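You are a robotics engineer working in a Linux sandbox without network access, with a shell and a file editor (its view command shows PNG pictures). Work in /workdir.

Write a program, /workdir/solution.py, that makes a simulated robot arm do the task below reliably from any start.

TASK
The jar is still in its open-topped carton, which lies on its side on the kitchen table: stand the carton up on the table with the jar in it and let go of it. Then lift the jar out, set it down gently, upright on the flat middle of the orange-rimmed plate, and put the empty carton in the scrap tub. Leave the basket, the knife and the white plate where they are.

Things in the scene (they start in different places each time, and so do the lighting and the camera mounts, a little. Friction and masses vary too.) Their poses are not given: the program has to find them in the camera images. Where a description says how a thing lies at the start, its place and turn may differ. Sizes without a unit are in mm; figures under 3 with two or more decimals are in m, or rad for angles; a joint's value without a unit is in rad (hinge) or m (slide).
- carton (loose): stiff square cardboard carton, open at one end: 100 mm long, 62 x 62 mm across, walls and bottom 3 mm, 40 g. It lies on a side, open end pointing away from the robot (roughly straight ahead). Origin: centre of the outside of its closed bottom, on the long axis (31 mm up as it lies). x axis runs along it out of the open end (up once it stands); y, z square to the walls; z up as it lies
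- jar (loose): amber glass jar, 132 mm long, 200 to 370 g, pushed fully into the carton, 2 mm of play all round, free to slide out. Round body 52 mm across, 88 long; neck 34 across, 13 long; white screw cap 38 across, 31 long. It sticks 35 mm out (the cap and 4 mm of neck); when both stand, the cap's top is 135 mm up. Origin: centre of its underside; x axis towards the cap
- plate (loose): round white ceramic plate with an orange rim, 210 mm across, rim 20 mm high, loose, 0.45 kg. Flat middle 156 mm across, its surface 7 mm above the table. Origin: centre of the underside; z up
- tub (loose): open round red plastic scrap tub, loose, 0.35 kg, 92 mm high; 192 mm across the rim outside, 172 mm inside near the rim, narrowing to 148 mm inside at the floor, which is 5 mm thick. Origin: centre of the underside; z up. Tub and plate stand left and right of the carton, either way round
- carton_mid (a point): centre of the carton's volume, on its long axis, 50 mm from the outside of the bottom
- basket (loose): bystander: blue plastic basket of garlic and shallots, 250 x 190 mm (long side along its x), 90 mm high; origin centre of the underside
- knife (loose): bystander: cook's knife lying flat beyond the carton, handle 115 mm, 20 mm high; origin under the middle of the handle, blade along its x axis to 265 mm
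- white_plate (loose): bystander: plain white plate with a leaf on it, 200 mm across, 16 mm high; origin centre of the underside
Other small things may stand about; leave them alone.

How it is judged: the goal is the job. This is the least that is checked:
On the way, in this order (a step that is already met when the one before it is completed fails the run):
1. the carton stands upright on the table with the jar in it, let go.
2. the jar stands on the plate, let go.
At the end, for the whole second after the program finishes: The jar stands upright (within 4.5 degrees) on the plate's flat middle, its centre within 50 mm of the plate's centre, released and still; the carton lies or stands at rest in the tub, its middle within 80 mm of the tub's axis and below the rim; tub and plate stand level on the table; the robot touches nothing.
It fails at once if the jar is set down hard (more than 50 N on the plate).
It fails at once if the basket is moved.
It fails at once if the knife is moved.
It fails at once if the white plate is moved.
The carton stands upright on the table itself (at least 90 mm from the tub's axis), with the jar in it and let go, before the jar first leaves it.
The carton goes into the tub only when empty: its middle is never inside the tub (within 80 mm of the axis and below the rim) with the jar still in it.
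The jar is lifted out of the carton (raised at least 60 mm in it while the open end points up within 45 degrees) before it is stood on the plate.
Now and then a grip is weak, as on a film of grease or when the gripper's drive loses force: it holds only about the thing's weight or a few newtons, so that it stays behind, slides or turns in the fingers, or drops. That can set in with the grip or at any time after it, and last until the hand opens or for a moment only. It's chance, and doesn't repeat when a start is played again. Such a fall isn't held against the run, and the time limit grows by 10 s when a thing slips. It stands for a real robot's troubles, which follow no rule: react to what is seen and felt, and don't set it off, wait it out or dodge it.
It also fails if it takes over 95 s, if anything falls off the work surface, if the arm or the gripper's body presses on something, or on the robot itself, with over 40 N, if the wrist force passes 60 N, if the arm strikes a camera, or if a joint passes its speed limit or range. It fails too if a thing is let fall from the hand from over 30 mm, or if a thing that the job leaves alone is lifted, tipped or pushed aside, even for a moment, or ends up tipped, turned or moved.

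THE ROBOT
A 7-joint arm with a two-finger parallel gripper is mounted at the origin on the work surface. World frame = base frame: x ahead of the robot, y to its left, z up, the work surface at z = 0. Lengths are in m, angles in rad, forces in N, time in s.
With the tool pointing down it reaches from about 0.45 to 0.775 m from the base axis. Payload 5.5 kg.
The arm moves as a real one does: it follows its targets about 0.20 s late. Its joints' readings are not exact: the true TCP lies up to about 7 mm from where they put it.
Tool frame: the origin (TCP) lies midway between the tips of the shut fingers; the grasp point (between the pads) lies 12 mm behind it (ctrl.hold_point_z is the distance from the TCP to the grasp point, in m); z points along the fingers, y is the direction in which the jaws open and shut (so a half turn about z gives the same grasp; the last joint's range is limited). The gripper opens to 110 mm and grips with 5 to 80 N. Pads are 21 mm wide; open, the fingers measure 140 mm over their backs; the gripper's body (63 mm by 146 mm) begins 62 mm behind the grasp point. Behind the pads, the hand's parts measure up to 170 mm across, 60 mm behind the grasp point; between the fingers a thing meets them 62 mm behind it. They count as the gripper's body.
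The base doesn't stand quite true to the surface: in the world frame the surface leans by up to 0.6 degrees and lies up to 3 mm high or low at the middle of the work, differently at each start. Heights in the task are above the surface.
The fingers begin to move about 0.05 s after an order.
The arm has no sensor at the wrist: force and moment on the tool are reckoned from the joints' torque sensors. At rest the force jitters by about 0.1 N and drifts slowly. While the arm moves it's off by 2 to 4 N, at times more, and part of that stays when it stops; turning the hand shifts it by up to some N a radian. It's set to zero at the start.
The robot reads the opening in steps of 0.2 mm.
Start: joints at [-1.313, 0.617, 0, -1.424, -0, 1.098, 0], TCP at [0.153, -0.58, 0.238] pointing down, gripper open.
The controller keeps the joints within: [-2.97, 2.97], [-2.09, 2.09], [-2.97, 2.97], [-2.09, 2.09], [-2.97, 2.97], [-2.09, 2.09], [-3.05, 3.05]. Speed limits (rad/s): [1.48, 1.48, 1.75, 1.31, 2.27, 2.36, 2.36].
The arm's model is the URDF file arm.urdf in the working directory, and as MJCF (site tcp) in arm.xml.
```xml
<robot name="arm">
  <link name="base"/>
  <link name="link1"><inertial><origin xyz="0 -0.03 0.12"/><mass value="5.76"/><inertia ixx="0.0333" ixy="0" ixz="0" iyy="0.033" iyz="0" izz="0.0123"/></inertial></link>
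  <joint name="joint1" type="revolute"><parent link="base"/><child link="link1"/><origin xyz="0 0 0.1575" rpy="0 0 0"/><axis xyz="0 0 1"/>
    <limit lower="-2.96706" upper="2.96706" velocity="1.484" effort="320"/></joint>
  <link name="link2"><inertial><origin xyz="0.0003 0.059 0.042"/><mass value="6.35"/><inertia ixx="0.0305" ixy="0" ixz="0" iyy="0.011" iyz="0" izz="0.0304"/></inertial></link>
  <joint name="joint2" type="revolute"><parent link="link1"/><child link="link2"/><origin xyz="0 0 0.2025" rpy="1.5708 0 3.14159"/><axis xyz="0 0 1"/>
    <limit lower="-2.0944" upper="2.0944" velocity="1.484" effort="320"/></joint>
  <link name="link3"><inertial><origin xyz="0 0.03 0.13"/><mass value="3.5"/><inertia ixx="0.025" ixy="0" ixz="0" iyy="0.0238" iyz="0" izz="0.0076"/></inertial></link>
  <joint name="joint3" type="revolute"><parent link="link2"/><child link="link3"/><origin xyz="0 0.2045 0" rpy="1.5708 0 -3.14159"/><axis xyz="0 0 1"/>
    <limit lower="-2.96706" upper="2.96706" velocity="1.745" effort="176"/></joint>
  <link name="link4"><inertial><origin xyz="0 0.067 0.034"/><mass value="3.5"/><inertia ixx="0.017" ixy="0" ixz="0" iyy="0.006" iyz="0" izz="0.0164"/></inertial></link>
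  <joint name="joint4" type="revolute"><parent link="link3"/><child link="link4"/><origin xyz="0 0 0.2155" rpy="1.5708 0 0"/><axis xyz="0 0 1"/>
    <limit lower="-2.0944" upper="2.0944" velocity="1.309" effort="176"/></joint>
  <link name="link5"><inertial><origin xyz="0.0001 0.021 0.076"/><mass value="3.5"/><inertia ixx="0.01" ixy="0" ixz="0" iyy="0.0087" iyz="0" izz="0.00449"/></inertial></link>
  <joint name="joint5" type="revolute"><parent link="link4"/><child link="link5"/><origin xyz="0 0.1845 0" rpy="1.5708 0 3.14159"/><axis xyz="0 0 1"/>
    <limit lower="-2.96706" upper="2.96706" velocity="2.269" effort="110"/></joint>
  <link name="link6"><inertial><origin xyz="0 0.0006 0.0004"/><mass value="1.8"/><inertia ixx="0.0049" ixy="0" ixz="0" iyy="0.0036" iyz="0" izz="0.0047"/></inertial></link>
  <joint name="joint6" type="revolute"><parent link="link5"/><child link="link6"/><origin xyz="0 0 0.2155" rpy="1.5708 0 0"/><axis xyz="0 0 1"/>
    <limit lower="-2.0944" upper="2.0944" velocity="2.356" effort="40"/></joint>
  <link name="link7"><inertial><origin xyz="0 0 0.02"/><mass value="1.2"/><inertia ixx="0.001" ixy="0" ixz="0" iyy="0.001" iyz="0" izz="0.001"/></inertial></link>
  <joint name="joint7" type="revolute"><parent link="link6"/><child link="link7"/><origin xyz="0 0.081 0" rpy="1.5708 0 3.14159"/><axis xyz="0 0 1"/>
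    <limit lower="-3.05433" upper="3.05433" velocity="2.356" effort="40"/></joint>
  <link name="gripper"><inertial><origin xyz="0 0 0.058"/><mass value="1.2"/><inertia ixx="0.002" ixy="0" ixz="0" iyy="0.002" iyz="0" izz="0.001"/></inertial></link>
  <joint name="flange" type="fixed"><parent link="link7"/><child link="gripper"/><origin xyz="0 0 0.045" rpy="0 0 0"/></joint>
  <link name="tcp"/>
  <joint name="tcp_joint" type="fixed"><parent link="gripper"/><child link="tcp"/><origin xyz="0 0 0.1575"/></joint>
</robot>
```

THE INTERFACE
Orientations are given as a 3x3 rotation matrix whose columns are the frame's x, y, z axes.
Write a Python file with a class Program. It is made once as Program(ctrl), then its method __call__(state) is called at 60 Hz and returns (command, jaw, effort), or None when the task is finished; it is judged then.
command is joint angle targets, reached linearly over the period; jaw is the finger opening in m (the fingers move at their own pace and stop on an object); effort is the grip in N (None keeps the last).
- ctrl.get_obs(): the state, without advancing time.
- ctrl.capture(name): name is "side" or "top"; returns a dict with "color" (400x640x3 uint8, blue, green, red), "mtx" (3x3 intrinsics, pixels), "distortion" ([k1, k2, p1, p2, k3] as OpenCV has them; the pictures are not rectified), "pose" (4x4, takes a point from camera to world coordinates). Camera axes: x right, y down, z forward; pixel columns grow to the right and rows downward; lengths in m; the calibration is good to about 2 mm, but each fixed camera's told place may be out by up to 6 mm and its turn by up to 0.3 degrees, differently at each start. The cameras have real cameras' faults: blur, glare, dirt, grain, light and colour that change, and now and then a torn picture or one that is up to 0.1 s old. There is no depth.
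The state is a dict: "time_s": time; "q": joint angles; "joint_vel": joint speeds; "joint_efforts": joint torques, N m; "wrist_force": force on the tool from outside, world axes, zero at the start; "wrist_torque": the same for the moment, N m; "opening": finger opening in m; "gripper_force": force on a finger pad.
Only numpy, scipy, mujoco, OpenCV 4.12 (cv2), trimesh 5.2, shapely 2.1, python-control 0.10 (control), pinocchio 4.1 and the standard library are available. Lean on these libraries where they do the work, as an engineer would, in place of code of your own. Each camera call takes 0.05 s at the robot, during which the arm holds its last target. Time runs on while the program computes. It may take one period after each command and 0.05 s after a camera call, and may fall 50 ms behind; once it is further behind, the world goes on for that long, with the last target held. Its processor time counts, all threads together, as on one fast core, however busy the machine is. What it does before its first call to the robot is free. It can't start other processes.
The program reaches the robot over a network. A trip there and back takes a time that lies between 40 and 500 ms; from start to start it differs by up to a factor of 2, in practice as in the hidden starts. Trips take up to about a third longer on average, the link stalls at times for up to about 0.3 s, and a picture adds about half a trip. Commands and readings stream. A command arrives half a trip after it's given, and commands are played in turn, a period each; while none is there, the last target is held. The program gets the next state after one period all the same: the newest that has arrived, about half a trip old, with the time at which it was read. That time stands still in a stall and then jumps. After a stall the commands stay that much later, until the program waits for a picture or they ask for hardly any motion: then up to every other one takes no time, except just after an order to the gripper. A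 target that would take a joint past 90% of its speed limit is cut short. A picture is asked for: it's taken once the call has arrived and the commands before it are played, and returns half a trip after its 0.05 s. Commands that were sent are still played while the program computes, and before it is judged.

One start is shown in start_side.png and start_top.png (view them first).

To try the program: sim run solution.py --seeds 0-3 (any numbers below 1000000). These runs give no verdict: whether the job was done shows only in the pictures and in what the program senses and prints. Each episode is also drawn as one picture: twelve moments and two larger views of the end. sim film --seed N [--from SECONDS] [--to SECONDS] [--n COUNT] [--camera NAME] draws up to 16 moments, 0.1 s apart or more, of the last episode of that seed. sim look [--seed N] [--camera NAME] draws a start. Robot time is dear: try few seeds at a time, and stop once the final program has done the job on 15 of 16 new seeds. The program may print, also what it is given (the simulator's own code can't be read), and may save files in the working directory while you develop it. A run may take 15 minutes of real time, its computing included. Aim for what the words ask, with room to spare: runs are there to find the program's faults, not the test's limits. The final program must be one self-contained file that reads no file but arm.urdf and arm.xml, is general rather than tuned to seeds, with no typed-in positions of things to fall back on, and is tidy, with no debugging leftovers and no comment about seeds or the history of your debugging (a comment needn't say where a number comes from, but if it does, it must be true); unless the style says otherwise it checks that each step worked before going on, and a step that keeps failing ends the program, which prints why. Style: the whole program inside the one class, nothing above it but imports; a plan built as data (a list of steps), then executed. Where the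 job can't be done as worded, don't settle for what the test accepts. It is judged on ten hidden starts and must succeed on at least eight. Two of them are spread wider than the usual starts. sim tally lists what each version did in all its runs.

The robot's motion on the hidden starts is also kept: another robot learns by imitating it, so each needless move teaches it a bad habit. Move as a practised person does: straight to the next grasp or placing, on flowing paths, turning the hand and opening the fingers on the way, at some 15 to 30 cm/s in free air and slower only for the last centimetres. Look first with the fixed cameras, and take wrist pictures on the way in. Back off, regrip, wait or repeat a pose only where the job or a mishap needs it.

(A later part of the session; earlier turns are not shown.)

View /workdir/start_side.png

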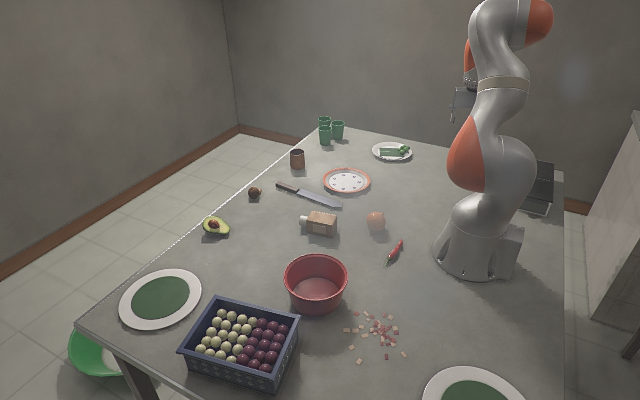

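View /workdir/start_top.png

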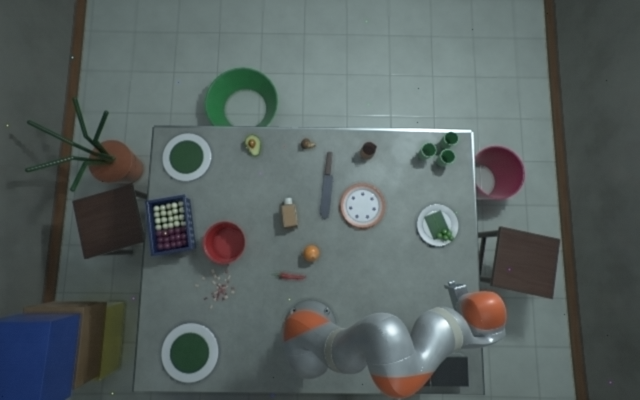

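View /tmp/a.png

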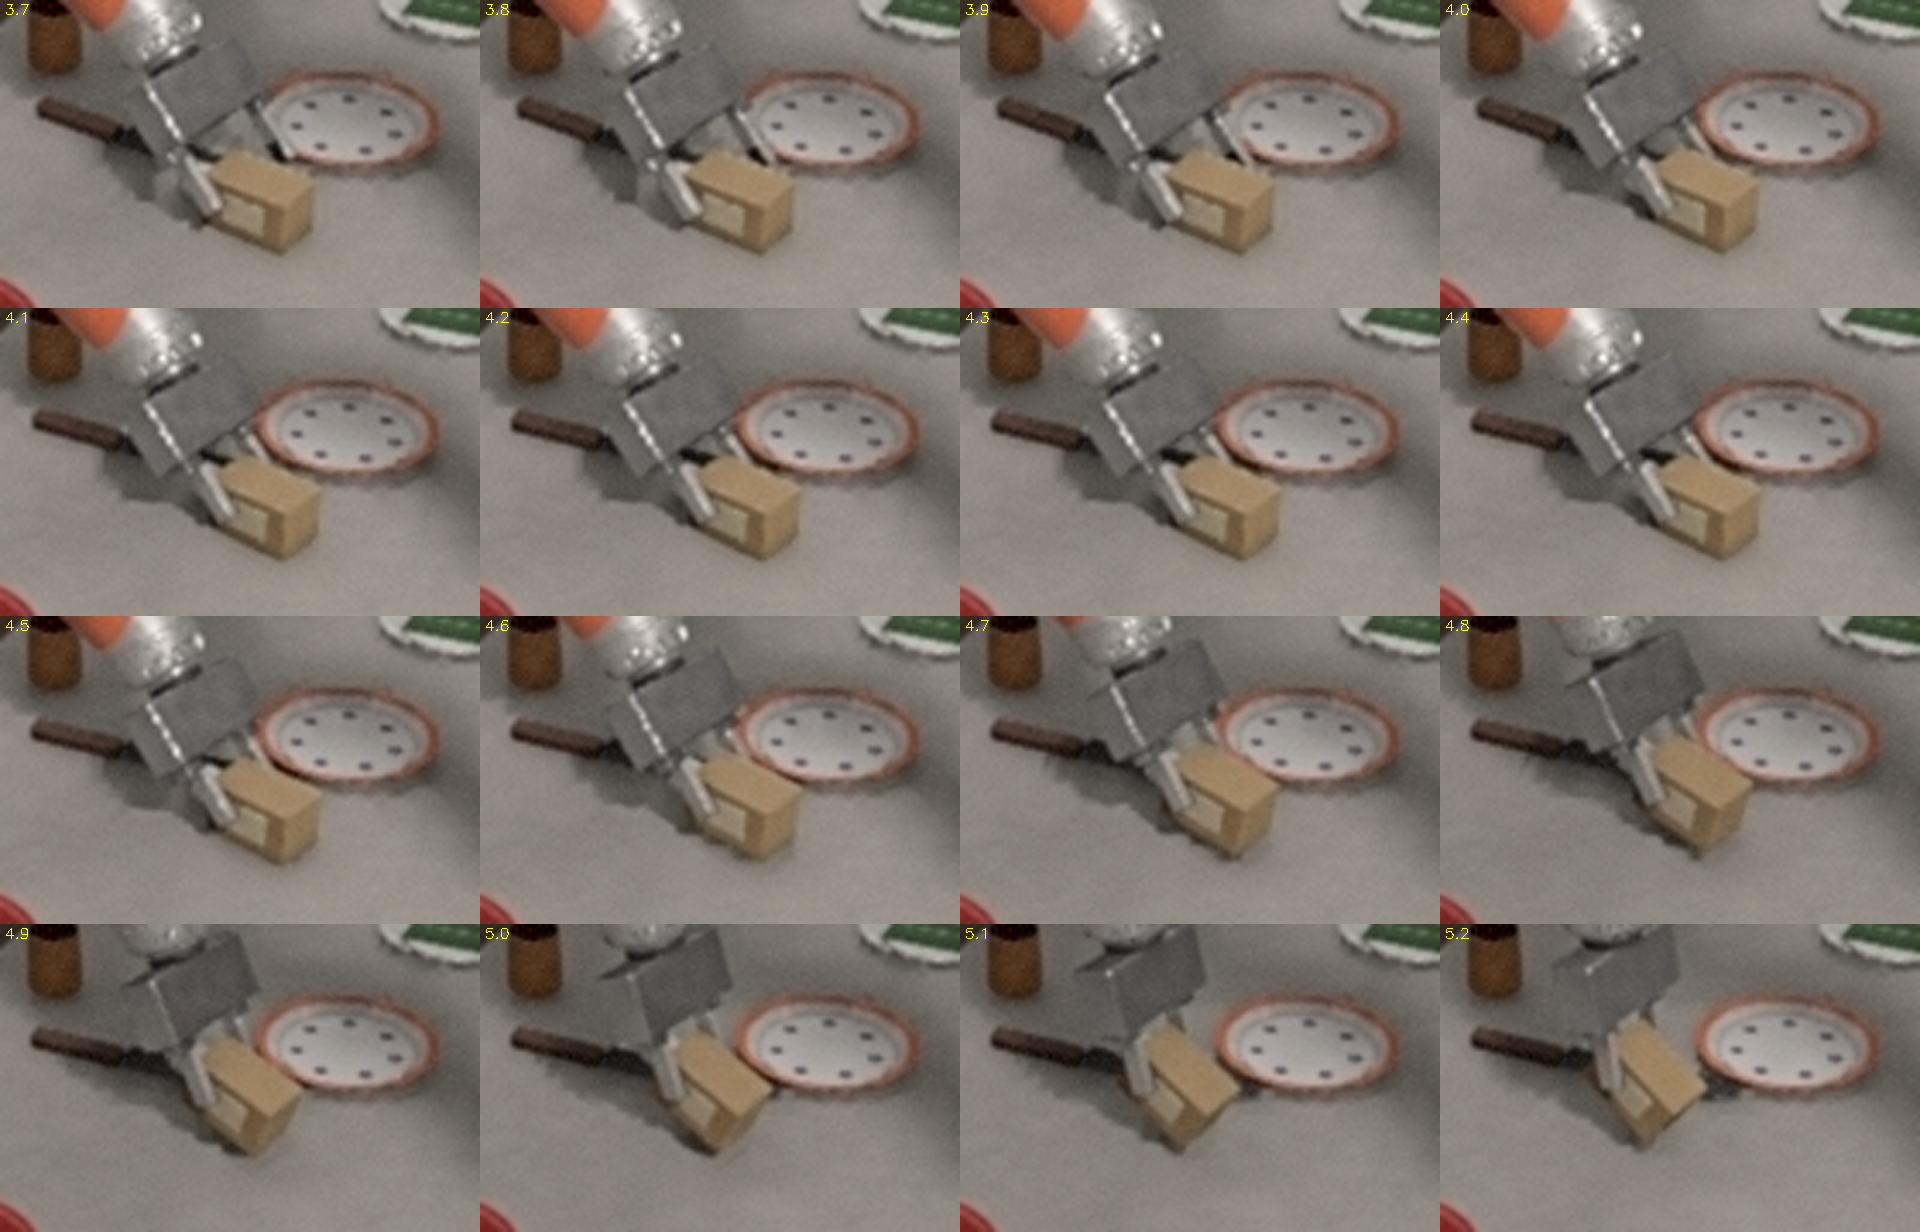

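```bash
cd /workdir && cat dev/starts.py dev/ed.py; ls data | sed 's/_.*//' | sort | uniq -c; cp solution.py dev/v16.py
PYTHONPATH=dev python - <<'E'
from ed import R
R("import numpy as np\nfrom scipy","import numpy as np\nimport shapely\nfrom scipy")
R('''    TUB = SimpleNamespace(radius=0.096, rim=0.092, floor=0.005, allowed=0.070)
''','''    TUB = SimpleNamespace(radius=0.096, rim=0.092, floor=0.005, allowed=0.070)
    KNIFE = SimpleNamespace(length=0.322, width=0.044)
''')
R("self.plate = self.tub = None","self.plate = self.tub = self.knife = None")
R('''        self.place = dict.fromkeys(("carton", "jar"), np.r_[point, yaw, 0])
''','''        self.place = dict.fromkeys(("carton", "jar"), np.r_[point, yaw, 0])
        self.knife = self._find_knife()
''')
R('''    def _clearance(self, name):
        """The map of distances to anything, `name` aside, that either camera does not take for bare table."""
        busy = self._distance(self.plate) < self.PLATE.radius
        for view in self.views:
            itself = self._mask(view, self._shape(name), self.place[name], 5)
            tones = cv2.GaussianBlur(self._on_table(view, view.tones * (1 - itself[..., None]), 0), (0, 0), 1)
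            odd = np.abs(tones - self._local_median(tones, 2)) > (0.14, 0.08, 0.07)
            busy |= odd.any(-1) & (self._on_table(view, itself, 0) == 0)
        free''','''    def _oddness(self, view, name):
        """The map of how unlike bare table a camera finds each cell, `name` aside; over 1 is not bare."""
        itself = self._mask(view, self._shape(name), self.place[name], 5)
        tones = cv2.GaussianBlur(self._on_table(view, view.tones * (1 - itself[..., None]), 0), (0, 0), 1)
        odd = np.abs(tones - self._local_median(tones, 2)) / np.float32([0.14, 0.08, 0.07])
        return odd.max(-1) * (self._on_table(view, itself, 0) == 0)

    def _clearance(self, name):
        """The map of distances to anything but `name` that lies on the table."""
        busy = (self._distance(self.plate) < self.PLATE.radius) | shapely.contains_xy(self.knife, *self.grid.T).T
        for view in self.views:
            busy |= self._oddness(view, name) > 1
        free''')
R('''    def _find_again(self):''','''    def _find_knife(self):
        """The outline of the knife: the bar of its size that stands out most from the table on both sides."""
        odd = sum(np.minimum(self._oddness(view, "carton"), 1) for view in self.views)
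        cells = int(0.6 * self.KNIFE.length / self.CELL)
        offsets = self.CELL * np.dstack(np.mgrid[-cells:cells + 1, -cells:cells + 1])
        nearby = self._distance(self.place["carton"]) < self.KNIFE.length
        found = []
        for yaw in np.arange(0, np.pi, 0.07):
            along, across = np.abs(offsets @ self._unit(np.array([yaw, yaw + self.UP]))).transpose(2, 0, 1)
            ridge = np.interp(across / self.KNIFE.width, (0.25, 0.65, 0.9, 1.1), (1, -1, -1, 0))
            bar = (ridge * (along < self.KNIFE.length / 2)).astype(np.float32)
            found.append((*self._peak(cv2.filter2D(odd, -1, bar), nearby), yaw))
        centre, _, yaw = max(found, key=lambda fit: fit[1])
        half = self.KNIFE.length / 2 * self._unit(yaw)
        return shapely.LineString([centre - half, centre + half]).buffer(self.KNIFE.width / 2, cap_style="flat")

    def _find_again(self):''')
E
cat > dev/knife.py <<'E'
from off import *
import shapely,os
src=[dict(pickle.load(open(f,'rb'))[:2]) for f in sorted(glob.glob('data/cap_*.pkl'))]
src+=[{n:d for n,d,_,_ in pickle.load(open(f,'rb'))[1][:2]} for f in sorted(glob.glob('data/run_*.pkl'),key=os.path.getmtime)[-int(sys.argv[1]):]]
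t=[]
for o in src:
    p=mk(o);p.q=Q0;p._find_at_start();t0=time.process_time();p._find_knife();dt=time.process_time()-t0
    c=p.place['carton'];foot=shapely.MultiPoint(p._posed(p.shapes['carton'],c)[0][1][:,:2]).convex_hull
    gap=foot.distance(p.knife);v=p.views[0]
    im=cv2.resize(o['top']['color'],None,fx=2,fy=2,interpolation=cv2.INTER_CUBIC)
    k=np.array(p.knife.exterior.coords);cv2.polylines(im,[(p._project(v,np.c_[k,np.zeros(len(k))])*2+.5).astype('i4')],True,(0,255,255))
    im=im[280:520,500:740].copy();cv2.putText(im,'%d: %.0f'%(len(t),gap*1e3),(2,14),0,.5,(0,255,255));t.append(im)
print(dt)
while len(t)%8:t.append(t[0]*0)
cv2.imwrite('/tmp/a.png',np.vstack([np.hstack(t[i:i+8]) for i in range(0,len(t),8)]))
E
PYTHONPATH=dev python dev/knife.py 9
```

View /tmp/a.png

```text
from off import *
ims=[];cl=[]
for i,f in enumerate(sorted(glob.glob('data/cap_*.pkl'))):
    o=dict(pickle.load(open(f,'rb'))[:2]);p=mk(o);t=time.process_time();p(dict(q=Q0,time_s=0,wrist_force=[0,0,0],opening=.11));t=time.process_time()-t
    if not p.turn_legs: print(i,'FAIL');continue
    e=p.turn_legs[-1][0];c=p.place['carton'];tub=np.r_[p.tub,0,p.UP]
    m=p._ring_match();b=m[p._distance(p.plate)>.04].max()
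    print(i,'%.2f'%t,c[:2],'%4.0f'%np.degrees(p._wrap(c[2])),'agr',np.array([p._agreement(p.shapes['carton'],c,[v]) for v in p.views]).round(2),'ring %.2f/%.2f'%(m.max(),b),'d',((p.shift['top']-p.shift['side'])[:2]*1e3).round(),'end',e[:2],'%.2f %.2f'%(e[3]-p._azimuth(e),e[4]),'r %.2f %.2f'%(np.hypot(*p.tub),np.hypot(*p.plate)))
    th=[('packed carton',c),('carton',np.r_[e[:2]+.009*p._unit(e[3]),e[3],p.UP]),('tub',tub)]
    p.shapes['pl']=[(0,p._cylinder(.02,.02,.105),0)];th.append(('pl',np.r_[p.plate,0,p.UP]))
    r=[]
    for v in p.views:
        im=cv2.resize(o[v.name]['color'],None,fx=2,fy=2)
        for sh,pl in th:
            for _,pts in p._posed(p.shapes[sh],pl): cv2.polylines(im,[cv2.convexHull((p._project(v,pts)*2+.5).astype('i4'))],True,(0,255,255))
        r.append(im[280:540,420:900] if v.name=='top' else im[300:620,440:920])
    a=np.vstack(r);cv2.putText(a,str(i),(3,14),0,.5,(0,0,255),2);ims.append(a)
    k=(np.clip(p._clearance('carton')/.07,0,1)*255)[::-1,::-1].astype('u1').copy();cv2.circle(k,(int(129-c[1]/.005),int(183-c[0]/.005)),2,128,-1);cv2.circle(k,(int(129-e[1]/.005),int(183-e[0]/.005)),6,0);cl.append(k)
ims+=[ims[0]*0]*15;cl+=[cl[0]*0]*5
for k in range(3): cv2.imwrite('/tmp/s%d.png'%k,np.vstack([np.hstack(ims[15*k+i:15*k+i+5]) for i in (0,5,10)]))
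cv2.imwrite('/tmp/c.png',np.vstack([np.hstack(cl[i:i+5]) for i in range(0,40,5)]))
s=open('/workdir/solution.py').read()
def R(a,b):
    global s
    assert s.count(a)==1,(s.count(a),a); s=s.replace(a,b); open('/workdir/solution.py','w').write(s)
     39 cap
     39 run
Traceback (most recent call last):
  File "/workdir/dev/knife.py", line 1, in <module>
    from off import *
  File "/workdir/dev/off.py", line 1, in <module>
    import sys,pickle,glob,numpy as np,time,cv2
ModuleNotFoundError: No module named 'cv2'
```

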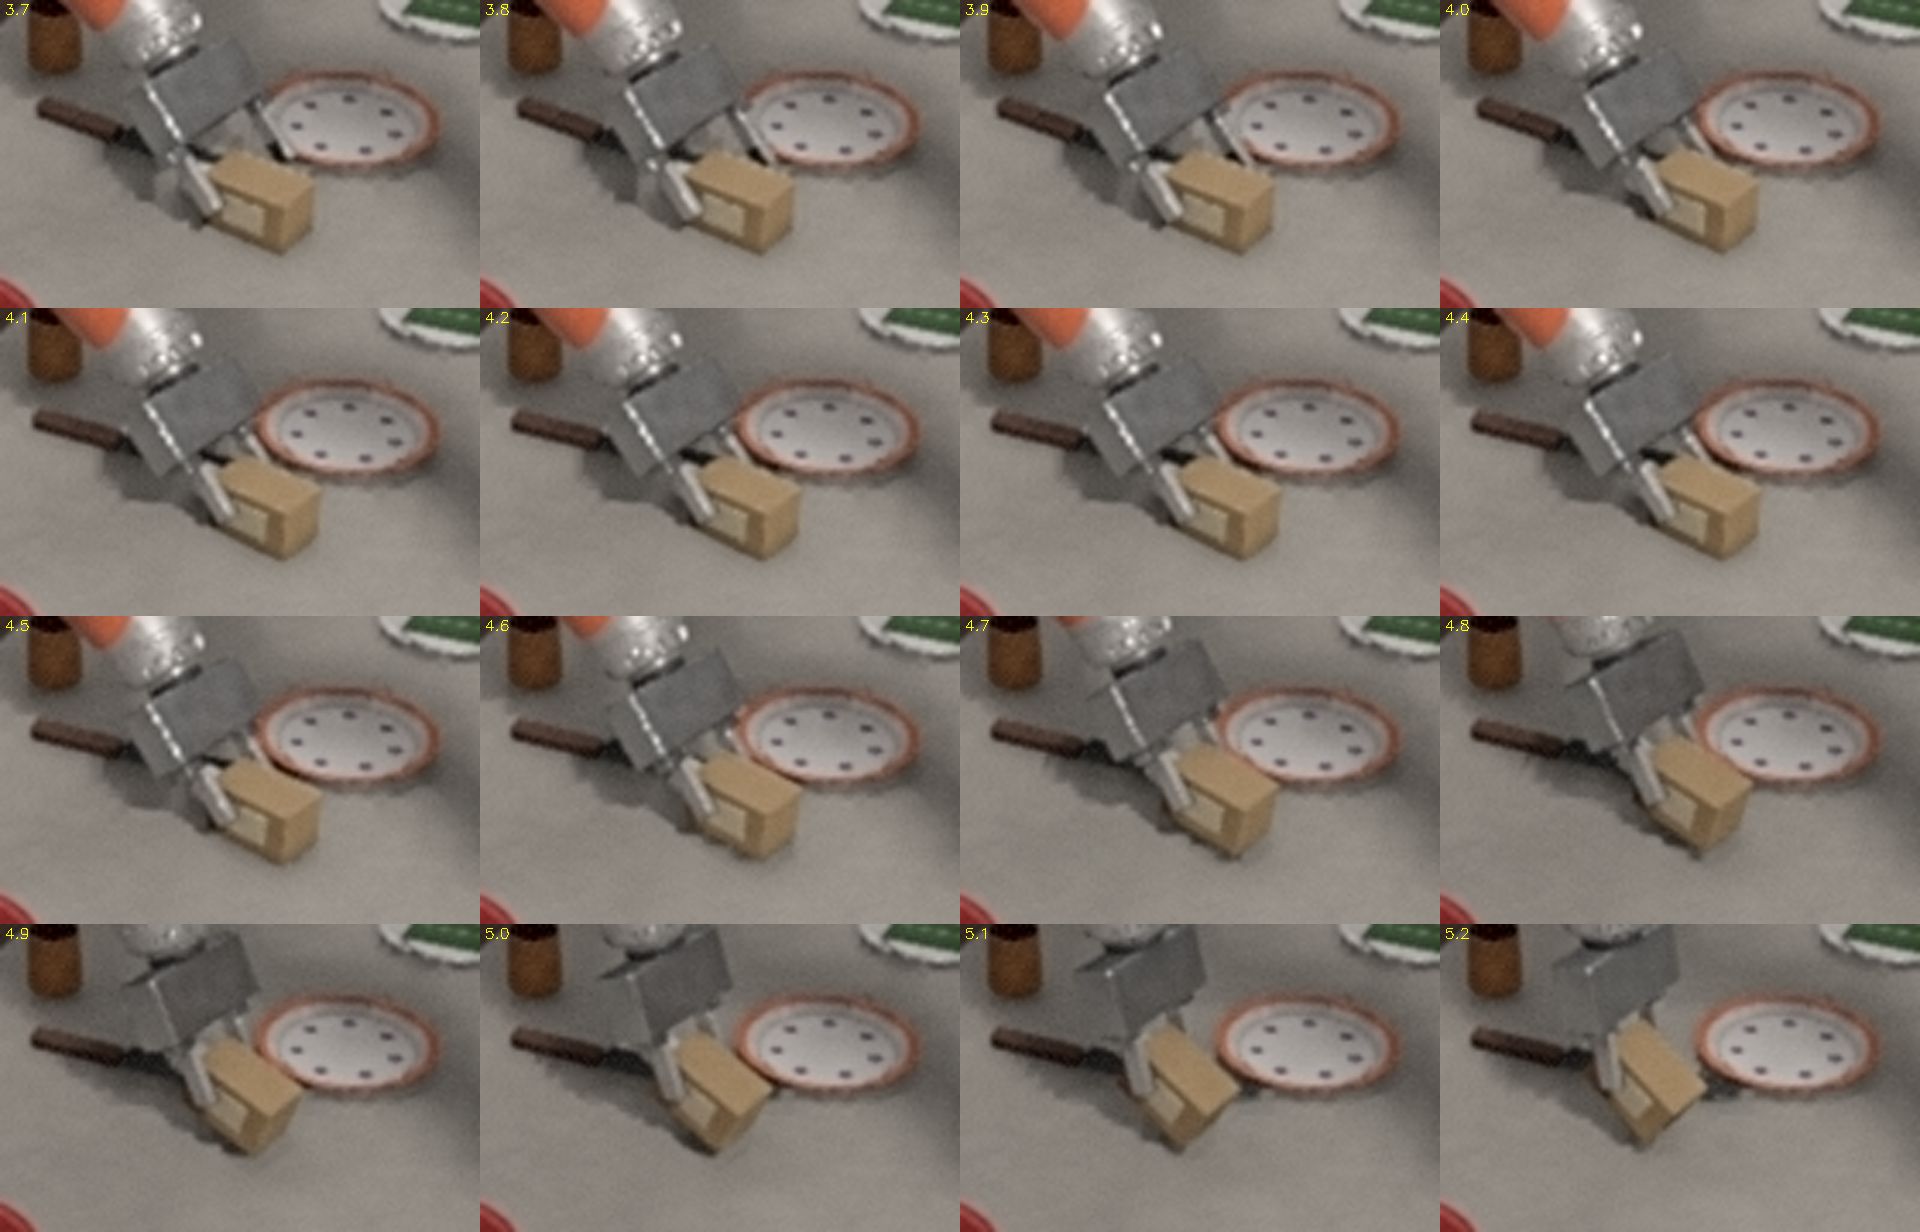

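```bash
cd /workdir && python dev/knife.py 9
```

View /tmp/a.png

```text
0.13638352799999964
```

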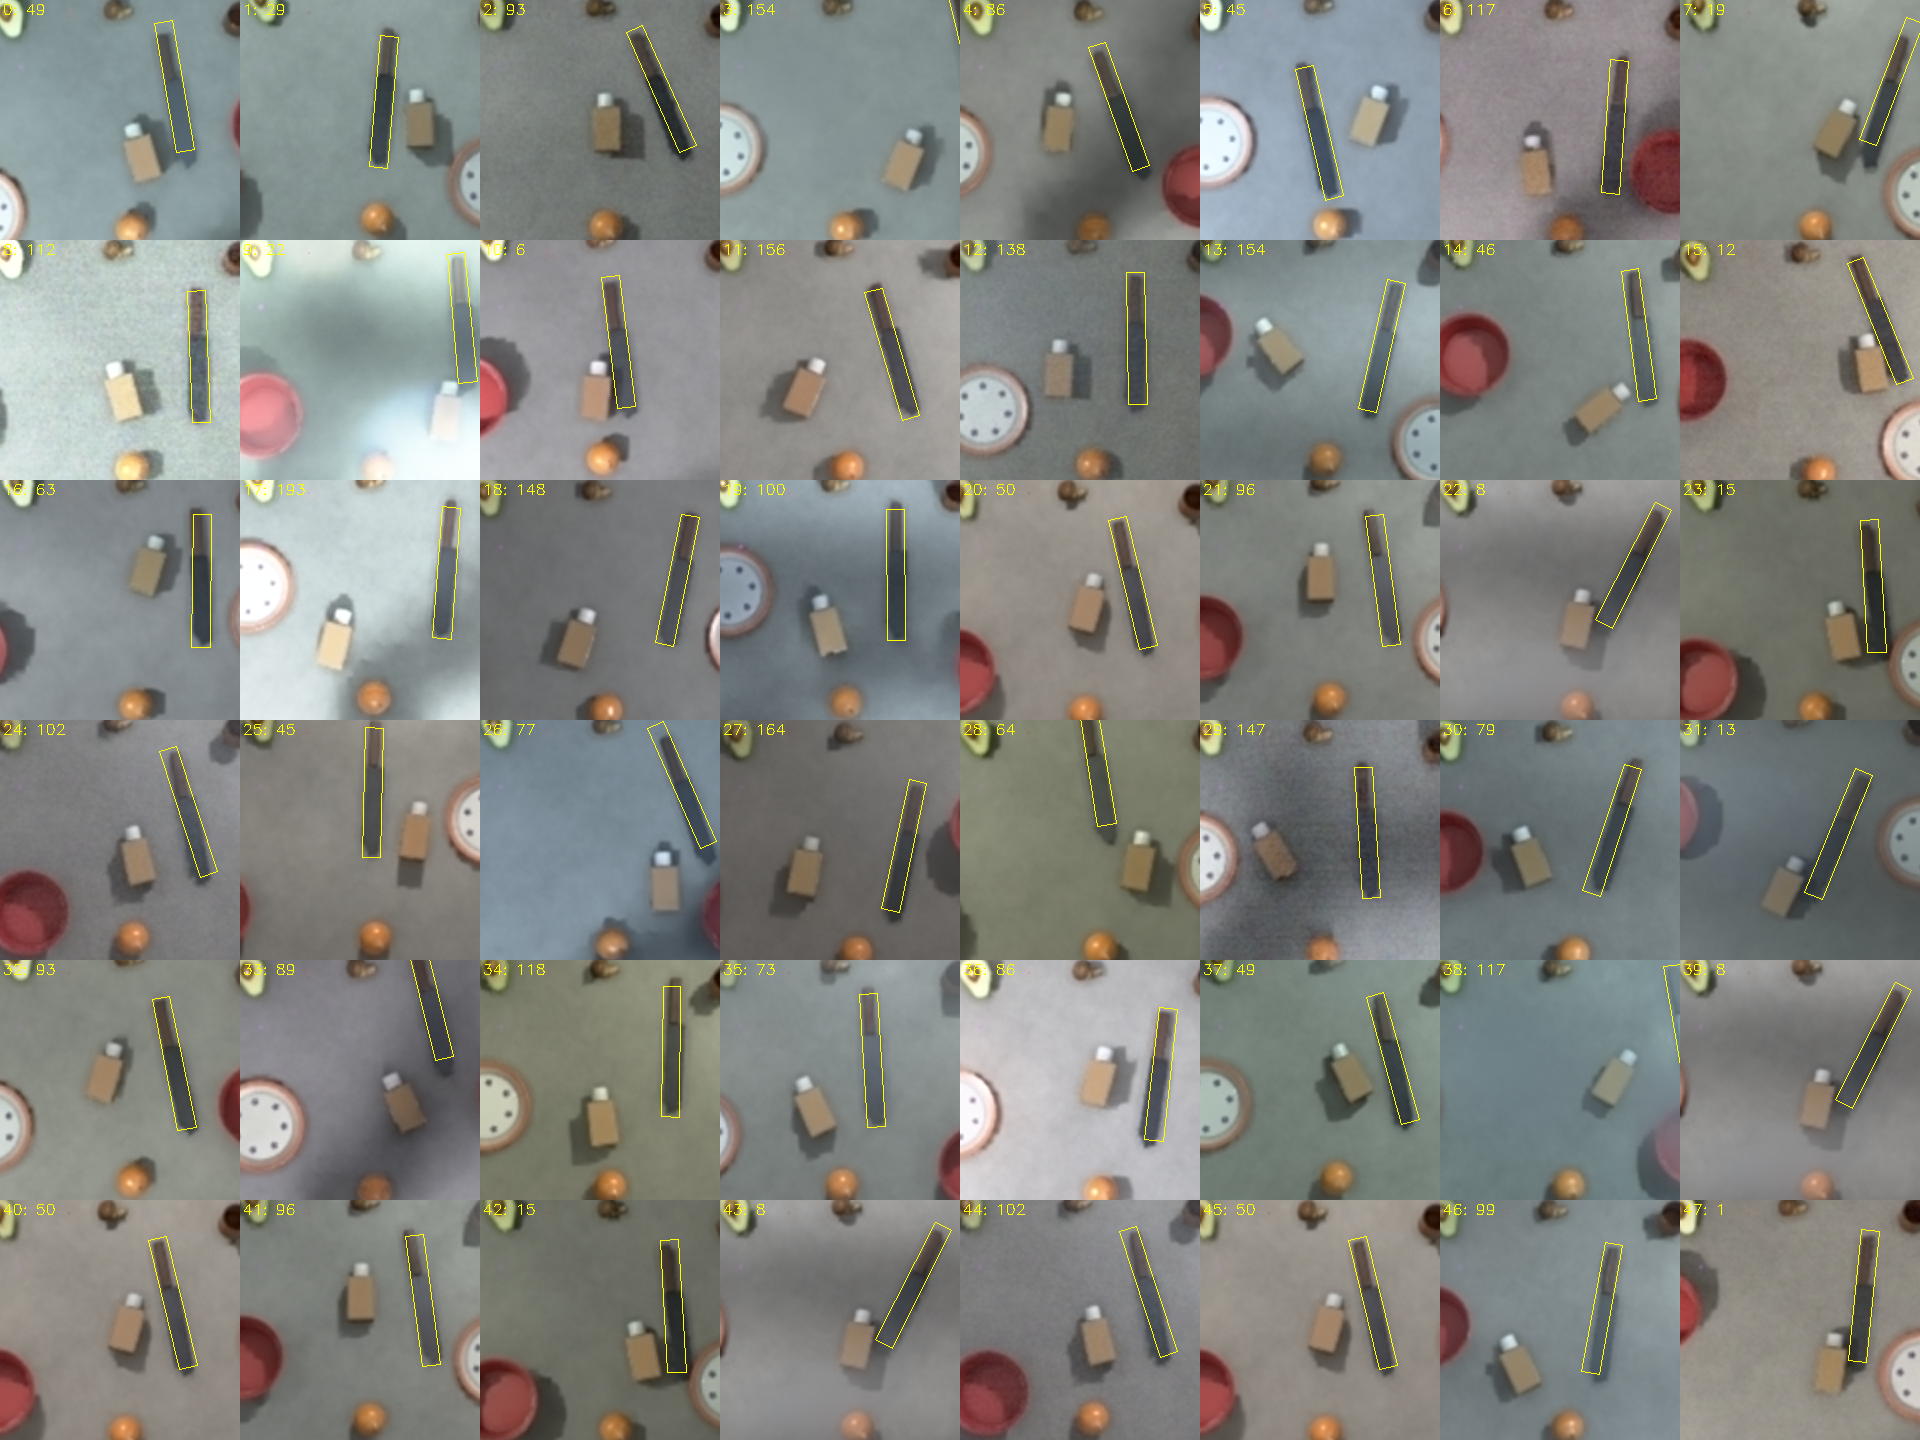

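```bash
cd /workdir && python - <<'E'
import sys;sys.path.insert(0,'dev')
from ed import R
R('.buffer(self.KNIFE.width / 2, cap_style="flat")','.buffer(self.KNIFE.width / 2)')
R("np.arange(0, np.pi, 0.07)","np.arange(0, np.pi, np.pi / 40)")
R('''            self.plate, self.tub = self.plate + offset, self.tub + offset
''','''            self.plate, self.tub = self.plate + offset, self.tub + offset
            self.knife = shapely.transform(self.knife, lambda corners: corners + offset)
''')
R('''        offset = grip.height - self.WIDTH[name] / 2
''','''        sidestep = np.r_[self._sidestep(name, grip), 0, 0, 0]
        offset = grip.height - self.WIDTH[name] / 2
''')
R('''start = np.r_[point, height, self._facing(place[2] + half_turn, point), -side * lean]''','''start = np.r_[point, height, self._facing(place[2] + half_turn, point), -side * lean] + sidestep''')
R('''yield self._reach(start, creep=name == "jar"), turn''','''yield self._reach(start, sidestep, creep=name == "jar"), turn''')
R('''    def _turn_upright(self):''','''    def _sidestep(self, name, grip):
        """The offset of a grasp beside the knife, so that the closing fingers cannot shove the thing into it."""
        place = self.place[name]
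        footprint = shapely.MultiPoint(self._posed(self.shapes[name], place)[0][1][:, :2]).convex_hull
        nearest = shapely.shortest_line(self.knife, footprint.centroid).coords[0]
        across = self._unit(place[2] + self.UP)
        size = np.clip(0.024 - footprint.distance(self.knife), 0, 0.375 * (grip.gap - self.WIDTH[name]))
        return np.copysign(size, (place[:2] - nearest) @ across) * across

    def _turn_upright(self):''')
R('''    def _reach(self, goal, creep=False):
        """Legs that bring the open fingers over a grasp and down onto it."""
        above = goal + [0, 0, 0.05, 0, 0]
        legs = [(pose, self.TRAVEL) for pose in self._route(self.pose, above, 0.016, 0.06)]
        if creep:
            return legs + [(goal + [0, 0, 0.014, 0, 0], 0.06), (goal, 0.7 * self.CREEP)]
        return legs + [(goal, self.APPROACH)]
''','''    def _reach(self, goal, sidestep=0, creep=False):
        """Legs that bring the open fingers over a grasp and down onto it, any sidestep coming last."""
        above, astride = (goal - sidestep + [0, 0, rise, 0, 0] for rise in (0.05, 0.014))
        legs = [(pose, self.TRAVEL) for pose in self._route(self.pose, above, 0.016, 0.06)]
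        speeds = (0.06, 0.7 * self.CREEP) if creep else (self.APPROACH, self.APPROACH)
        return legs + list(zip((astride, goal), speeds))
''')
E
python dev/replay.py | grep -v cap | cut -c1-150
```

```text
69781804 plate [0.525 0.31 ] tub [ 0.479 -0.377]
   15.5 touch      onplate 0.59 intub   0 carton [ 0.61 -0.18 -0.32  1.57]  88 jar [0.54 0.28 1.02 1.57] False loose 23
   18.7 tocarton   onplate 0.62 intub   0 carton [ 0.61 -0.18 -0.26  1.57]  91
   22.1 close      onplate 0.49 intub   0 carton [ 0.61 -0.18 -0.17  1.57]  55
   29.9 open       onplate 0.49 intub  59 carton [ 0.51 -0.47  0.34  0.  ]  51
49054333 plate [0.535 0.29 ] tub [ 0.462 -0.421]
   19.6 carry      onplate 0.03 intub   0 carton [ 0.63 -0.11 -0.15  1.57]  84 jar [0.58 0.16 0.23 0.  ] False loose 66
49054348 plate [0.545 0.39 ] tub [ 0.478 -0.245]
   19.6 carry      onplate 0.01 intub   2 carton [0.63 0.07 0.09 1.57]  79 jar [0.61 0.22 0.38 0.  ] False loose 87
49071166 plate [0.515 0.36 ] tub [ 0.44  -0.249]
   20.2 carry      onplate 0.01 intub  13 carton [0.63 0.09 0.2  1.57]  56 jar [0.59 0.22 0.32 0.  ] False loose 87
99644130 plate [0.38  0.365] tub [ 0.566 -0.321]
   12.8 grasp_from onplate 0.71 intub   0 carton [0.64 0.11 0.18 1.57]  65
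   20.4 check_cart onplate 0.53 intub  57 carton [ 0.6  -0.41  1.34  0.  ]  52
99710611 plate [0.495 0.43 ] tub [ 0.516 -0.374]
   13.4 grasp_from onplate 0.67 intub   0 carton [0.66 0.07 0.06 1.57]  31
   22.0 check_cart onplate 0.58 intub  67 carton [ 0.54 -0.46  0.37  0.  ]  56
99731906 plate [ 0.43  -0.275] tub [0.424 0.413]
   13.3 grasp_from onplate 0.81 intub   1 carton [ 0.65 -0.11 -0.17  1.57]  76
   21.5 survey     onplate 0.57 intub  89 carton [ 0.44  0.39 -0.31  1.57]  66
   24.2 survey     onplate 0.56 intub 130 carton [0.42 0.41 0.84 1.57]  85 jar [ 0.44 -0.29  1.64  1.57] False loose 39
   26.7 survey     onplate 0.79 intub 127 carton [0.42 0.41 0.84 1.57]  82 jar [ 0.43 -0.29  3.49  1.57] False loose 40
   29.2 survey     onplate 0.57 intub 126 carton [0.42 0.41 0.86 1.57]  82 jar [ 0.43 -0.29  1.19  1.57] False loose 38
   31.0 survey     onplate 0.57 intub 127 carton [0.42 0.41 0.83 1.57]  83 jar [ 0.43 -0.29  1.2   1.57] False loose 38
99828090 plate [0.525 0.31 ] tub [ 0.479 -0.377]
   12.8 grasp_from onplate 0.65 intub   0 carton [ 0.64 -0.1  -0.15  1.57]  85
   20.9 check_cart onplate 0.49 intub  59 carton [ 0.51 -0.47  0.34  0.  ]  53
50898789 plate [ 0.425 -0.265] tub [0.408 0.439]
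    8.5 survey     onplate 0.04 intub   0 carton [ 0.6  -0.05  2.87  0.  ] 118 jar [ 0.62 -0.05  6.01  0.  ] True loose -0
   11.4 survey     onplate 0.01 intub   0 carton [ 0.6  -0.05  2.87  0.  ] 117 jar [ 0.62 -0.05  6.01  0.  ] True loose 0
   13.1 survey     onplate 0.01 intub   0 carton [ 0.6  -0.05  2.87  0.  ] 118 jar [ 0.62 -0.05  6.01  0.  ] True loose -0
   14.5 survey     onplate 0.01 intub   0 carton [ 0.6  -0.05  2.89  0.  ] 117 jar [ 0.62 -0.05  6.03  0.  ] True loose 0
50962630 plate [ 0.43  -0.275] tub [0.424 0.413]
    8.3 survey     onplate 0.03 intub   1 carton [ 0.6  -0.1  -0.03  0.  ] 102 jar [ 0.61 -0.1  -0.03  0.  ] True loose -1
   10.9 survey     onplate 0.01 intub   2 carton [ 0.6  -0.1  -0.03  0.  ] 104 jar [ 0.61 -0.1  -0.03  0.  ] True loose -1
   12.3 survey     onplate 0.01 intub   2 carton [ 0.6  -0.1  -0.03  0.  ] 104 jar [ 0.61 -0.1  -0.03  0.  ] True loose -1
   13.9 survey     onplate 0.01 intub   0 carton [ 0.6  -0.1  -0.02  0.  ] 103 jar [ 0.61 -0.1  -0.02  0.  ] True loose -1
51165035 plate [ 0.45 -0.37] tub [0.543 0.446]
    8.9 grasp_to_t onplate 0.06 intub   0 carton [ 0.6  -0.06  0.18  0.  ] 102 jar [ 0.61 -0.06  0.18  0.  ] True loose -3
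   21.2 grasp_from onplate 0.02 intub   0 carton [ 0.65 -0.08 -0.13  1.57]  61 jar [ 0.65 -0.09 -0.13  1.57] True loose -3
   28.2 grasp_from onplate 0.73 intub   9 carton [ 0.65 -0.08 -0.14  1.57]  65
   36.8 grasp_from onplate 0.74 intub   0 carton [0.66 0.15 0.19 1.57]  70 jar [ 0.45 -0.37  0.16  1.57] False loose 29
   45.3 check_cart onplate 0.54 intub  80 carton [0.57 0.42 2.14 0.  ]  53
16629809 plate [ 0.425 -0.265] tub [0.408 0.439]
    9.1 survey     onplate 0.04 intub   0 carton [ 0.64 -0.06  2.85  0.  ] 118 jar [ 0.66 -0.06  5.99  0.  ] True loose -0
   11.8 survey     onplate 0.01 intub   0 carton [ 0.64 -0.05  2.85  0.  ] 117 jar [ 0.66 -0.06  5.99  0.  ] True loose -0
   13.3 survey     onplate 0.02 intub   0 carton [ 0.64 -0.05  2.85  0.  ] 118 jar [ 0.66 -0.06  5.99  0.  ] True loose -0
   14.7 survey     onplate 0.01 intub   0 carton [ 0.64 -0.05  2.84  0.  ] 117 jar [ 0.66 -0.06  5.98  0.  ] True loose -0
16756923 plate [ 0.535 -0.42 ] tub [0.449 0.446]
    9.5 grasp_to_t onplate 0.09 intub   0 carton [0.63 0.09 0.18 0.  ] 108 jar [0.65 0.09 0.18 0.  ] True loose -3
   23.9 survey     onplate 0.01 intub   0 carton [0.65 0.12 0.17 1.57]  78 jar [ 0.36 -0.19  1.53  0.  ] False loose 70
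   27.1 survey     onplate 0.01 intub   0 carton [0.65 0.12 0.15 1.57]  72 jar [ 0.31 -0.19  1.54  0.  ] False loose 73
   28.9 survey     onplate 0.01 intub   0 carton [0.65 0.12 0.21 1.57]  74 jar [ 0.31 -0.19  1.52  0.  ] False loose 73
   30.7 grasp_to_t onplate 0.01 intub   0 carton [0.65 0.12 0.17 1.57]  71 jar [ 0.31 -0.19  1.54  0.  ] False loose 73
16779450 plate [ 0.43  -0.275] tub [0.424 0.413]
    8.9 grasp_to_t onplate 0.03 intub   2 carton [ 0.65 -0.1   0.15  0.  ] 108 jar [ 0.67 -0.1   0.15  0.  ] True loose -0
   21.1 grasp_from onplate 0.80 intub   1 carton [ 0.69 -0.1  -0.11  1.57]  77
   29.3 check_cart onplate 0.56 intub  87 carton [0.43 0.39 0.03 1.57]  66
16873361 plate [ 0.425 -0.42 ] tub [0.469 0.318]
    9.7 grasp_to_t onplate 0.11 intub   0 carton [0.63 0.11 0.18 0.  ] 103 jar [0.63 0.11 0.18 0.  ] True loose -2
   25.1 survey     onplate 0.01 intub   0 carton [0.64 0.14 0.21 1.57]  75 jar [ 0.85 -0.48  1.15  0.  ] False loose 53
   27.9 survey     onplate 0.01 intub   0 carton [0.64 0.14 0.22 1.57]  75 NOJAR loose -5
   29.6 survey     onplate 0.01 intub   0 carton [0.64 0.14 0.19 1.57]  75 NOJAR loose -0
   31.0 survey     onplate 0.01 intub   0 carton [0.64 0.14 0.19 1.57]  76 NOJAR loose -0
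17896396 plate [ 0.425 -0.265] tub [0.408 0.439]
    9.1 grasp_to_t onplate 0.04 intub   0 carton [ 0.64 -0.06  2.7   0.  ] 117 jar [ 0.66 -0.07  5.84  0.  ] True loose 0
   23.4 grasp_to_t onplate 0.64 intub   0 carton [ 0.66 -0.05 -0.07  1.57]  80 jar [ 0.42 -0.28  3.8   0.  ] False loose 74
   39.4 grasp_to_t onplate 0.02 intub   0 carton [ 0.66 -0.05 -0.05  1.57]  80 jar [ 0.61 -0.25  2.6   0.  ] False loose 79
   54.6 grasp_from onplate 0.71 intub   0 carton [ 0.66 -0.05 -0.06  1.57]  79
   64.1 grasp_from onplate 0.59 intub   0 carton [0.61 0.38 1.31 0.  ] 109 jar [ 0.45 -0.27  0.04  1.57] False loose 35
   73.1 check_cart onplate 0.54 intub 100 carton [0.41 0.42 1.14 0.  ]  73
17905647 plate [ 0.425 -0.42 ] tub [0.469 0.318]
    9.7 grasp_to_t onplate 0.10 intub   0 carton [ 0.61  0.1  -0.1   0.  ] 103 jar [ 0.62  0.1  -0.1   0.  ] True loose -2
   24.7 grasp_to_t onplate 0.01 intub   0 carton [0.64 0.14 0.17 1.57]  74 jar [ 0.59 -0.2   4.34  0.  ] False loose 87
   39.7 grasp_from onplate 0.62 intub   0 carton [0.64 0.14 0.18 1.57]  76
   49.2 survey     onplate 0.53 intub  83 carton [0.44 0.35 0.62 1.57]  64 jar [ 0.43 -0.42  1.04  1.57] False loose 25
18150815 plate [ 0.535 -0.42 ] tub [0.449 0.446]
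    9.3 grasp_to_t onplate 0.10 intub   0 carton [0.62 0.08 0.27 0.  ] 101 jar [0.64 0.09 0.27 0.  ] True loose -3
   21.2 survey     onplate 0.06 intub   0 carton [0.65 0.13 0.84 1.57]  55 jar [0.65 0.13 0.84 1.57] True loose -3
   23.7 survey     onplate 0.01 intub   0 carton [0.65 0.13 0.19 1.57]  67 jar [0.65 0.13 0.19 1.57] True loose 3
   25.7 survey     onplate 0.01 intub   0 carton [0.65 0.13 0.18 1.57]  65 jar [0.65 0.13 0.18 1.57] True loose 3
   27.0 survey     onplate 0.01 intub   0 carton [0.65 0.13 0.16 1.57]  63 jar [0.65 0.13 0.16 1.57] True loose 3
18251248 plate [ 0.405 -0.47 ] tub [0.464 0.267]
    0.0 survey     onplate 0.06 intub   0 carton [ 0.46 -0.16 -0.04  0.  ]  35 jar [ 0.46 -0.16 -0.04  0.  ] True loose -2
    2.1 survey     onplate 0.06 intub   0 carton [ 0.46 -0.16  2.92  0.  ]  53 jar [ 0.46 -0.16  6.07  0.  ] True loose -3
    3.5 survey     onplate 0.02 intub   0 carton [ 0.46 -0.16  2.88  0.  ]  55 jar [ 0.46 -0.16  6.02  0.  ] True loose -0
63174947 plate [ 0.48 -0.34] tub [0.578 0.254]
   16.2 survey     onplate 0.67 intub   0 carton [ 0.65 -0.05 -0.01  1.57]  17
   19.0 survey     onplate 0.50 intub   0 carton [ 0.65 -0.05  0.01  1.57]  18 jar [ 0.48 -0.34  1.41  1.57] False loose 24
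   20.4 survey     onplate 0.50 intub   0 carton [ 0.65 -0.05  0.03  1.57]  17 jar [ 0.48 -0.34  1.39  1.57] False loose 24
   21.7 survey     onplate 0.49 intub   0 carton [ 0.65 -0.05 -0.    1.57]  17 jar [ 0.48 -0.34  0.56  1.57] False loose 22
   23.1 survey     onplate 0.50 intub   0 carton [ 0.65 -0.05  0.    1.57]  17 jar [ 0.48 -0.34  1.39  1.57] False loose 24
63195195 plate [ 0.405 -0.47 ] tub [0.464 0.267]
   13.9 grasp_from onplate 0.77 intub   0 carton [ 0.65 -0.11 -0.21  1.57]  48
   22.4 check_cart onplate 0.53 intub  64 carton [0.5  0.23 2.21 0.  ]  51
63206476 plate [ 0.385 -0.265] tub [0.614 0.316]
   13.5 grasp_from onplate 0.01 intub   1 carton [0.63 0.09 0.12 1.57]  65 jar [0.64 0.09 0.12 1.57] True loose 17
   22.3 grasp_from onplate 0.73 intub   0 carton [0.63 0.09 0.15 1.57]  65
   30.0 check_cart onplate 0.53 intub  38 carton [0.67 0.26 1.59 0.  ]  25
63601959 plate [ 0.4   -0.265] tub [0.557 0.295]
   14.5 grasp_from onplate 0.87 intub   1 carton [ 0.7   0.01 -0.01  1.57]  79
   22.3 check_cart onplate 0.66 intub  36 carton [0.59 0.25 2.05 0.  ]  14
19582619 plate [ 0.545 -0.325] tub [0.454 0.389]
   15.8 grasp_from onplate 0.80 intub   3 carton [ 0.66 -0.   -0.1   1.57]  83
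   23.7 check_cart onplate 0.57 intub  78 carton [0.46 0.38 0.29 1.57]  55
26521013 plate [0.595 0.315] tub [ 0.574 -0.417]
   15.4 grasp_from onplate 0.56 intub   0 carton [ 0.65 -0.01 -0.    1.57]  68
   23.5 check_cart onplate 0.46 intub  56 carton [ 0.61 -0.51  0.4   0.  ]  46
35402798 plate [ 0.48 -0.34] tub [0.578 0.254]
   15.7 grasp_from onplate 0.67 intub   0 carton [ 0.65 -0.05 -0.07  1.57]  16
   23.0 check_cart onplate 0.49 intub  42 carton [ 0.62  0.19 -0.19  1.57]  33
35405260 plate [ 0.515 -0.345] tub [0.419 0.425]
   15.1 grasp_from onplate 0.86 intub   0 carton [ 0.66 -0.01  0.01  1.57]  73
   23.6 check_cart onplate 0.61 intub  90 carton [ 0.43  0.4  -0.39  1.57]  73
35429914 plate [ 0.385 -0.265] tub [0.614 0.316]
   16.3 grasp_from onplate 0.72 intub   0 carton [0.63 0.09 0.12 1.57]  66
   24.3 check_cart onplate 0.51 intub  39 carton [0.66 0.26 0.14 1.57]  26
35434945 plate [0.605 0.275] tub [ 0.423 -0.357]
   14.7 grasp_from onplate 0.67 intub   0 carton [ 0.66 -0.04 -0.07  1.57]  83
   22.3 check_cart onplate 0.59 intub  56 carton [ 0.45 -0.46  0.32  0.  ]  52
29570200 plate [0.57 0.42] tub [ 0.446 -0.452]
   12.7 grasp_to_t onplate 0.04 intub   0 carton [0.68 0.   0.07 0.  ] 109 jar [0.7  0.01 0.07 0.  ] True loose 0
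   28.6 grasp_from onplate 0.01 intub   0 carton [0.7  0.03 0.11 1.57]  70 jar [0.69 0.11 0.12 1.57] False loose 25
   36.8 grasp_from onplate 0.68 intub   0 carton [ 0.7   0.03 -0.    1.57]  79
   44.1 grasp_from onplate 0.51 intub   0 carton [ 0.63 -0.26  1.39  0.  ] 112 jar [ 0.57  0.41 -0.17  1.57] False loose 29
   52.9 check_cart onplate 0.54 intub  48 carton [ 0.45 -0.46  1.13  0.  ]  33
29669679 plate [ 0.545 -0.375] tub [0.444 0.302]
   12.6 grasp_to_t onplate 0.02 intub   9 carton [ 0.69 -0.01  0.13  0.  ]  91 jar [ 0.71 -0.01  0.13  0.  ] True loose -0
   27.0 grasp_to_t onplate 0.01 intub   8 carton [ 0.68 -0.01 -0.02  1.57]  65 jar [ 0.6  -0.26  2.93  0.  ] False loose 78
   35.8 grasp_to_t onplate 0.01 intub  10 carton [ 0.68 -0.01  0.05  1.57]  63 jar [ 0.61 -0.25  2.89  0.  ] False loose 78
   44.9 grasp_to_t onplate 0.04 intub  15 carton [ 0.68 -0.01  0.05  1.57]  63 jar [ 0.61 -0.25  2.86  0.  ] False loose 79
   54.0 grasp_to_t onplate 0.07 intub  10 carton [ 0.68 -0.01 -0.    1.57]  62 jar [ 0.61 -0.24  2.86  0.  ] False loose 80
64028008 plate [ 0.45  -0.275] tub [0.394 0.274]
   11.3 grasp_from onplate 0.03 intub   0 carton [ 0.63 -0.03 -0.08  1.57]  80 jar [ 0.63 -0.02 -0.08  1.57] True loose 4
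   18.8 grasp_from onplate 0.76 intub   0 carton [ 0.62 -0.03 -0.07  1.57]  79
   26.4 check_cart onplate 0.52 intub  74 carton [ 0.4   0.25 -0.02  1.57]  55
64067529 plate [ 0.485 -0.31 ] tub [0.476 0.291]
   11.9 grasp_from onplate 0.01 intub   3 carton [ 0.63  0.   -0.05  1.57]  74 jar [ 0.63  0.   -0.05  1.57] True loose -1
   19.3 grasp_from onplate 0.84 intub   2 carton [ 0.63  0.   -0.07  1.57]  80
   27.0 check_cart onplate 0.65 intub  45 carton [0.5  0.22 1.19 0.  ]  37
92415954 plate [ 0.535 -0.455] tub [0.402 0.237]
   14.1 survey     onplate 0.03 intub   0 carton [ 0.64 -0.04 -0.03  0.  ]  97 NOJAR loose -0
   16.7 grasp_to_t onplate 0.01 intub   0 carton [ 0.64 -0.04 -0.05  0.  ]  99 jar [ 0.66 -0.04 -0.05  0.  ] True loose -0
   31.7 grasp_to_t onplate 0.01 intub   0 carton [ 0.65 -0.05 -0.07  1.57]  85 jar [ 0.69 -0.32  4.13  0.  ] False loose 71
   46.3 grasp_from onplate 0.78 intub   0 carton [ 0.65 -0.06  1.32  1.57]  76
   54.2 check_cart onplate 0.52 intub  57 carton [ 0.42  0.2  -0.31  1.57]  47
92416804 plate [0.57 0.42] tub [ 0.446 -0.452]
   14.0 grasp_from onplate 0.04 intub   0 carton [ 0.65  0.   -0.    1.57]  73 jar [ 0.66  0.   -0.    1.57] True loose 1
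   22.6 grasp_to_t onplate 0.01 intub   0 carton [0.65 0.   0.01 1.57]  81 jar [0.69 0.19 1.24 0.  ] False loose 85
   38.5 grasp_from onplate 0.61 intub   0 carton [0.65 0.   0.02 1.57]  81
   46.9 check_cart onplate 0.51 intub  60 carton [ 0.48 -0.55  2.27  0.  ]  50
92420553 plate [ 0.545 -0.375] tub [0.444 0.302]
   14.2 grasp_to_t onplate 0.01 intub  10 carton [ 0.64 -0.    0.09  0.  ]  93 jar [ 0.66 -0.    0.09  0.  ] True loose -1
   27.7 grasp_to_t onplate 0.01 intub  11 carton [ 0.66  0.01 -0.26  1.57]  63 jar [ 0.6  -0.02  2.41  0.  ] False loose 63
   48.3 grasp_from onplate 0.76 intub  11 carton [0.68 0.04 0.52 1.57]  56
   56.1 check_cart onplate 0.57 intub  61 carton [0.48 0.26 1.41 0.  ]  45
41761153 plate [ 0.44 -0.44] tub [0.584 0.315]
   16.2 survey     onplate 0.31 intub   0 carton [0.66 0.03 0.08 1.57]  63
   19.4 survey     onplate 0.25 intub   0 carton [0.66 0.03 0.08 1.57]  60 NOJAR loose 1
   20.8 survey     onplate 0.25 intub   0 carton [0.66 0.03 0.08 1.57]  63 NOJAR loose 1
   22.3 survey     onplate 0.26 intub   0 carton [0.66 0.02 1.83 0.  ]  64 NOJAR loose 1
   23.8 survey     onplate 0.25 intub   0 carton [0.66 0.03 0.06 1.57]  61 NOJAR loose 1
41773050 plate [ 0.455 -0.28 ] tub [0.611 0.325]
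   12.1 grasp_from onplate 0.01 intub   1 carton [ 0.65 -0.03 -0.02  1.57]  75 jar [ 0.66 -0.02 -0.02  1.57] True loose -2
   20.0 grasp_from onplate 0.79 intub   2 carton [ 0.65 -0.03 -0.02  1.57]  75
   27.5 check_cart onplate 0.68 intub  77 carton [0.64 0.29 1.81 0.  ]  56
```

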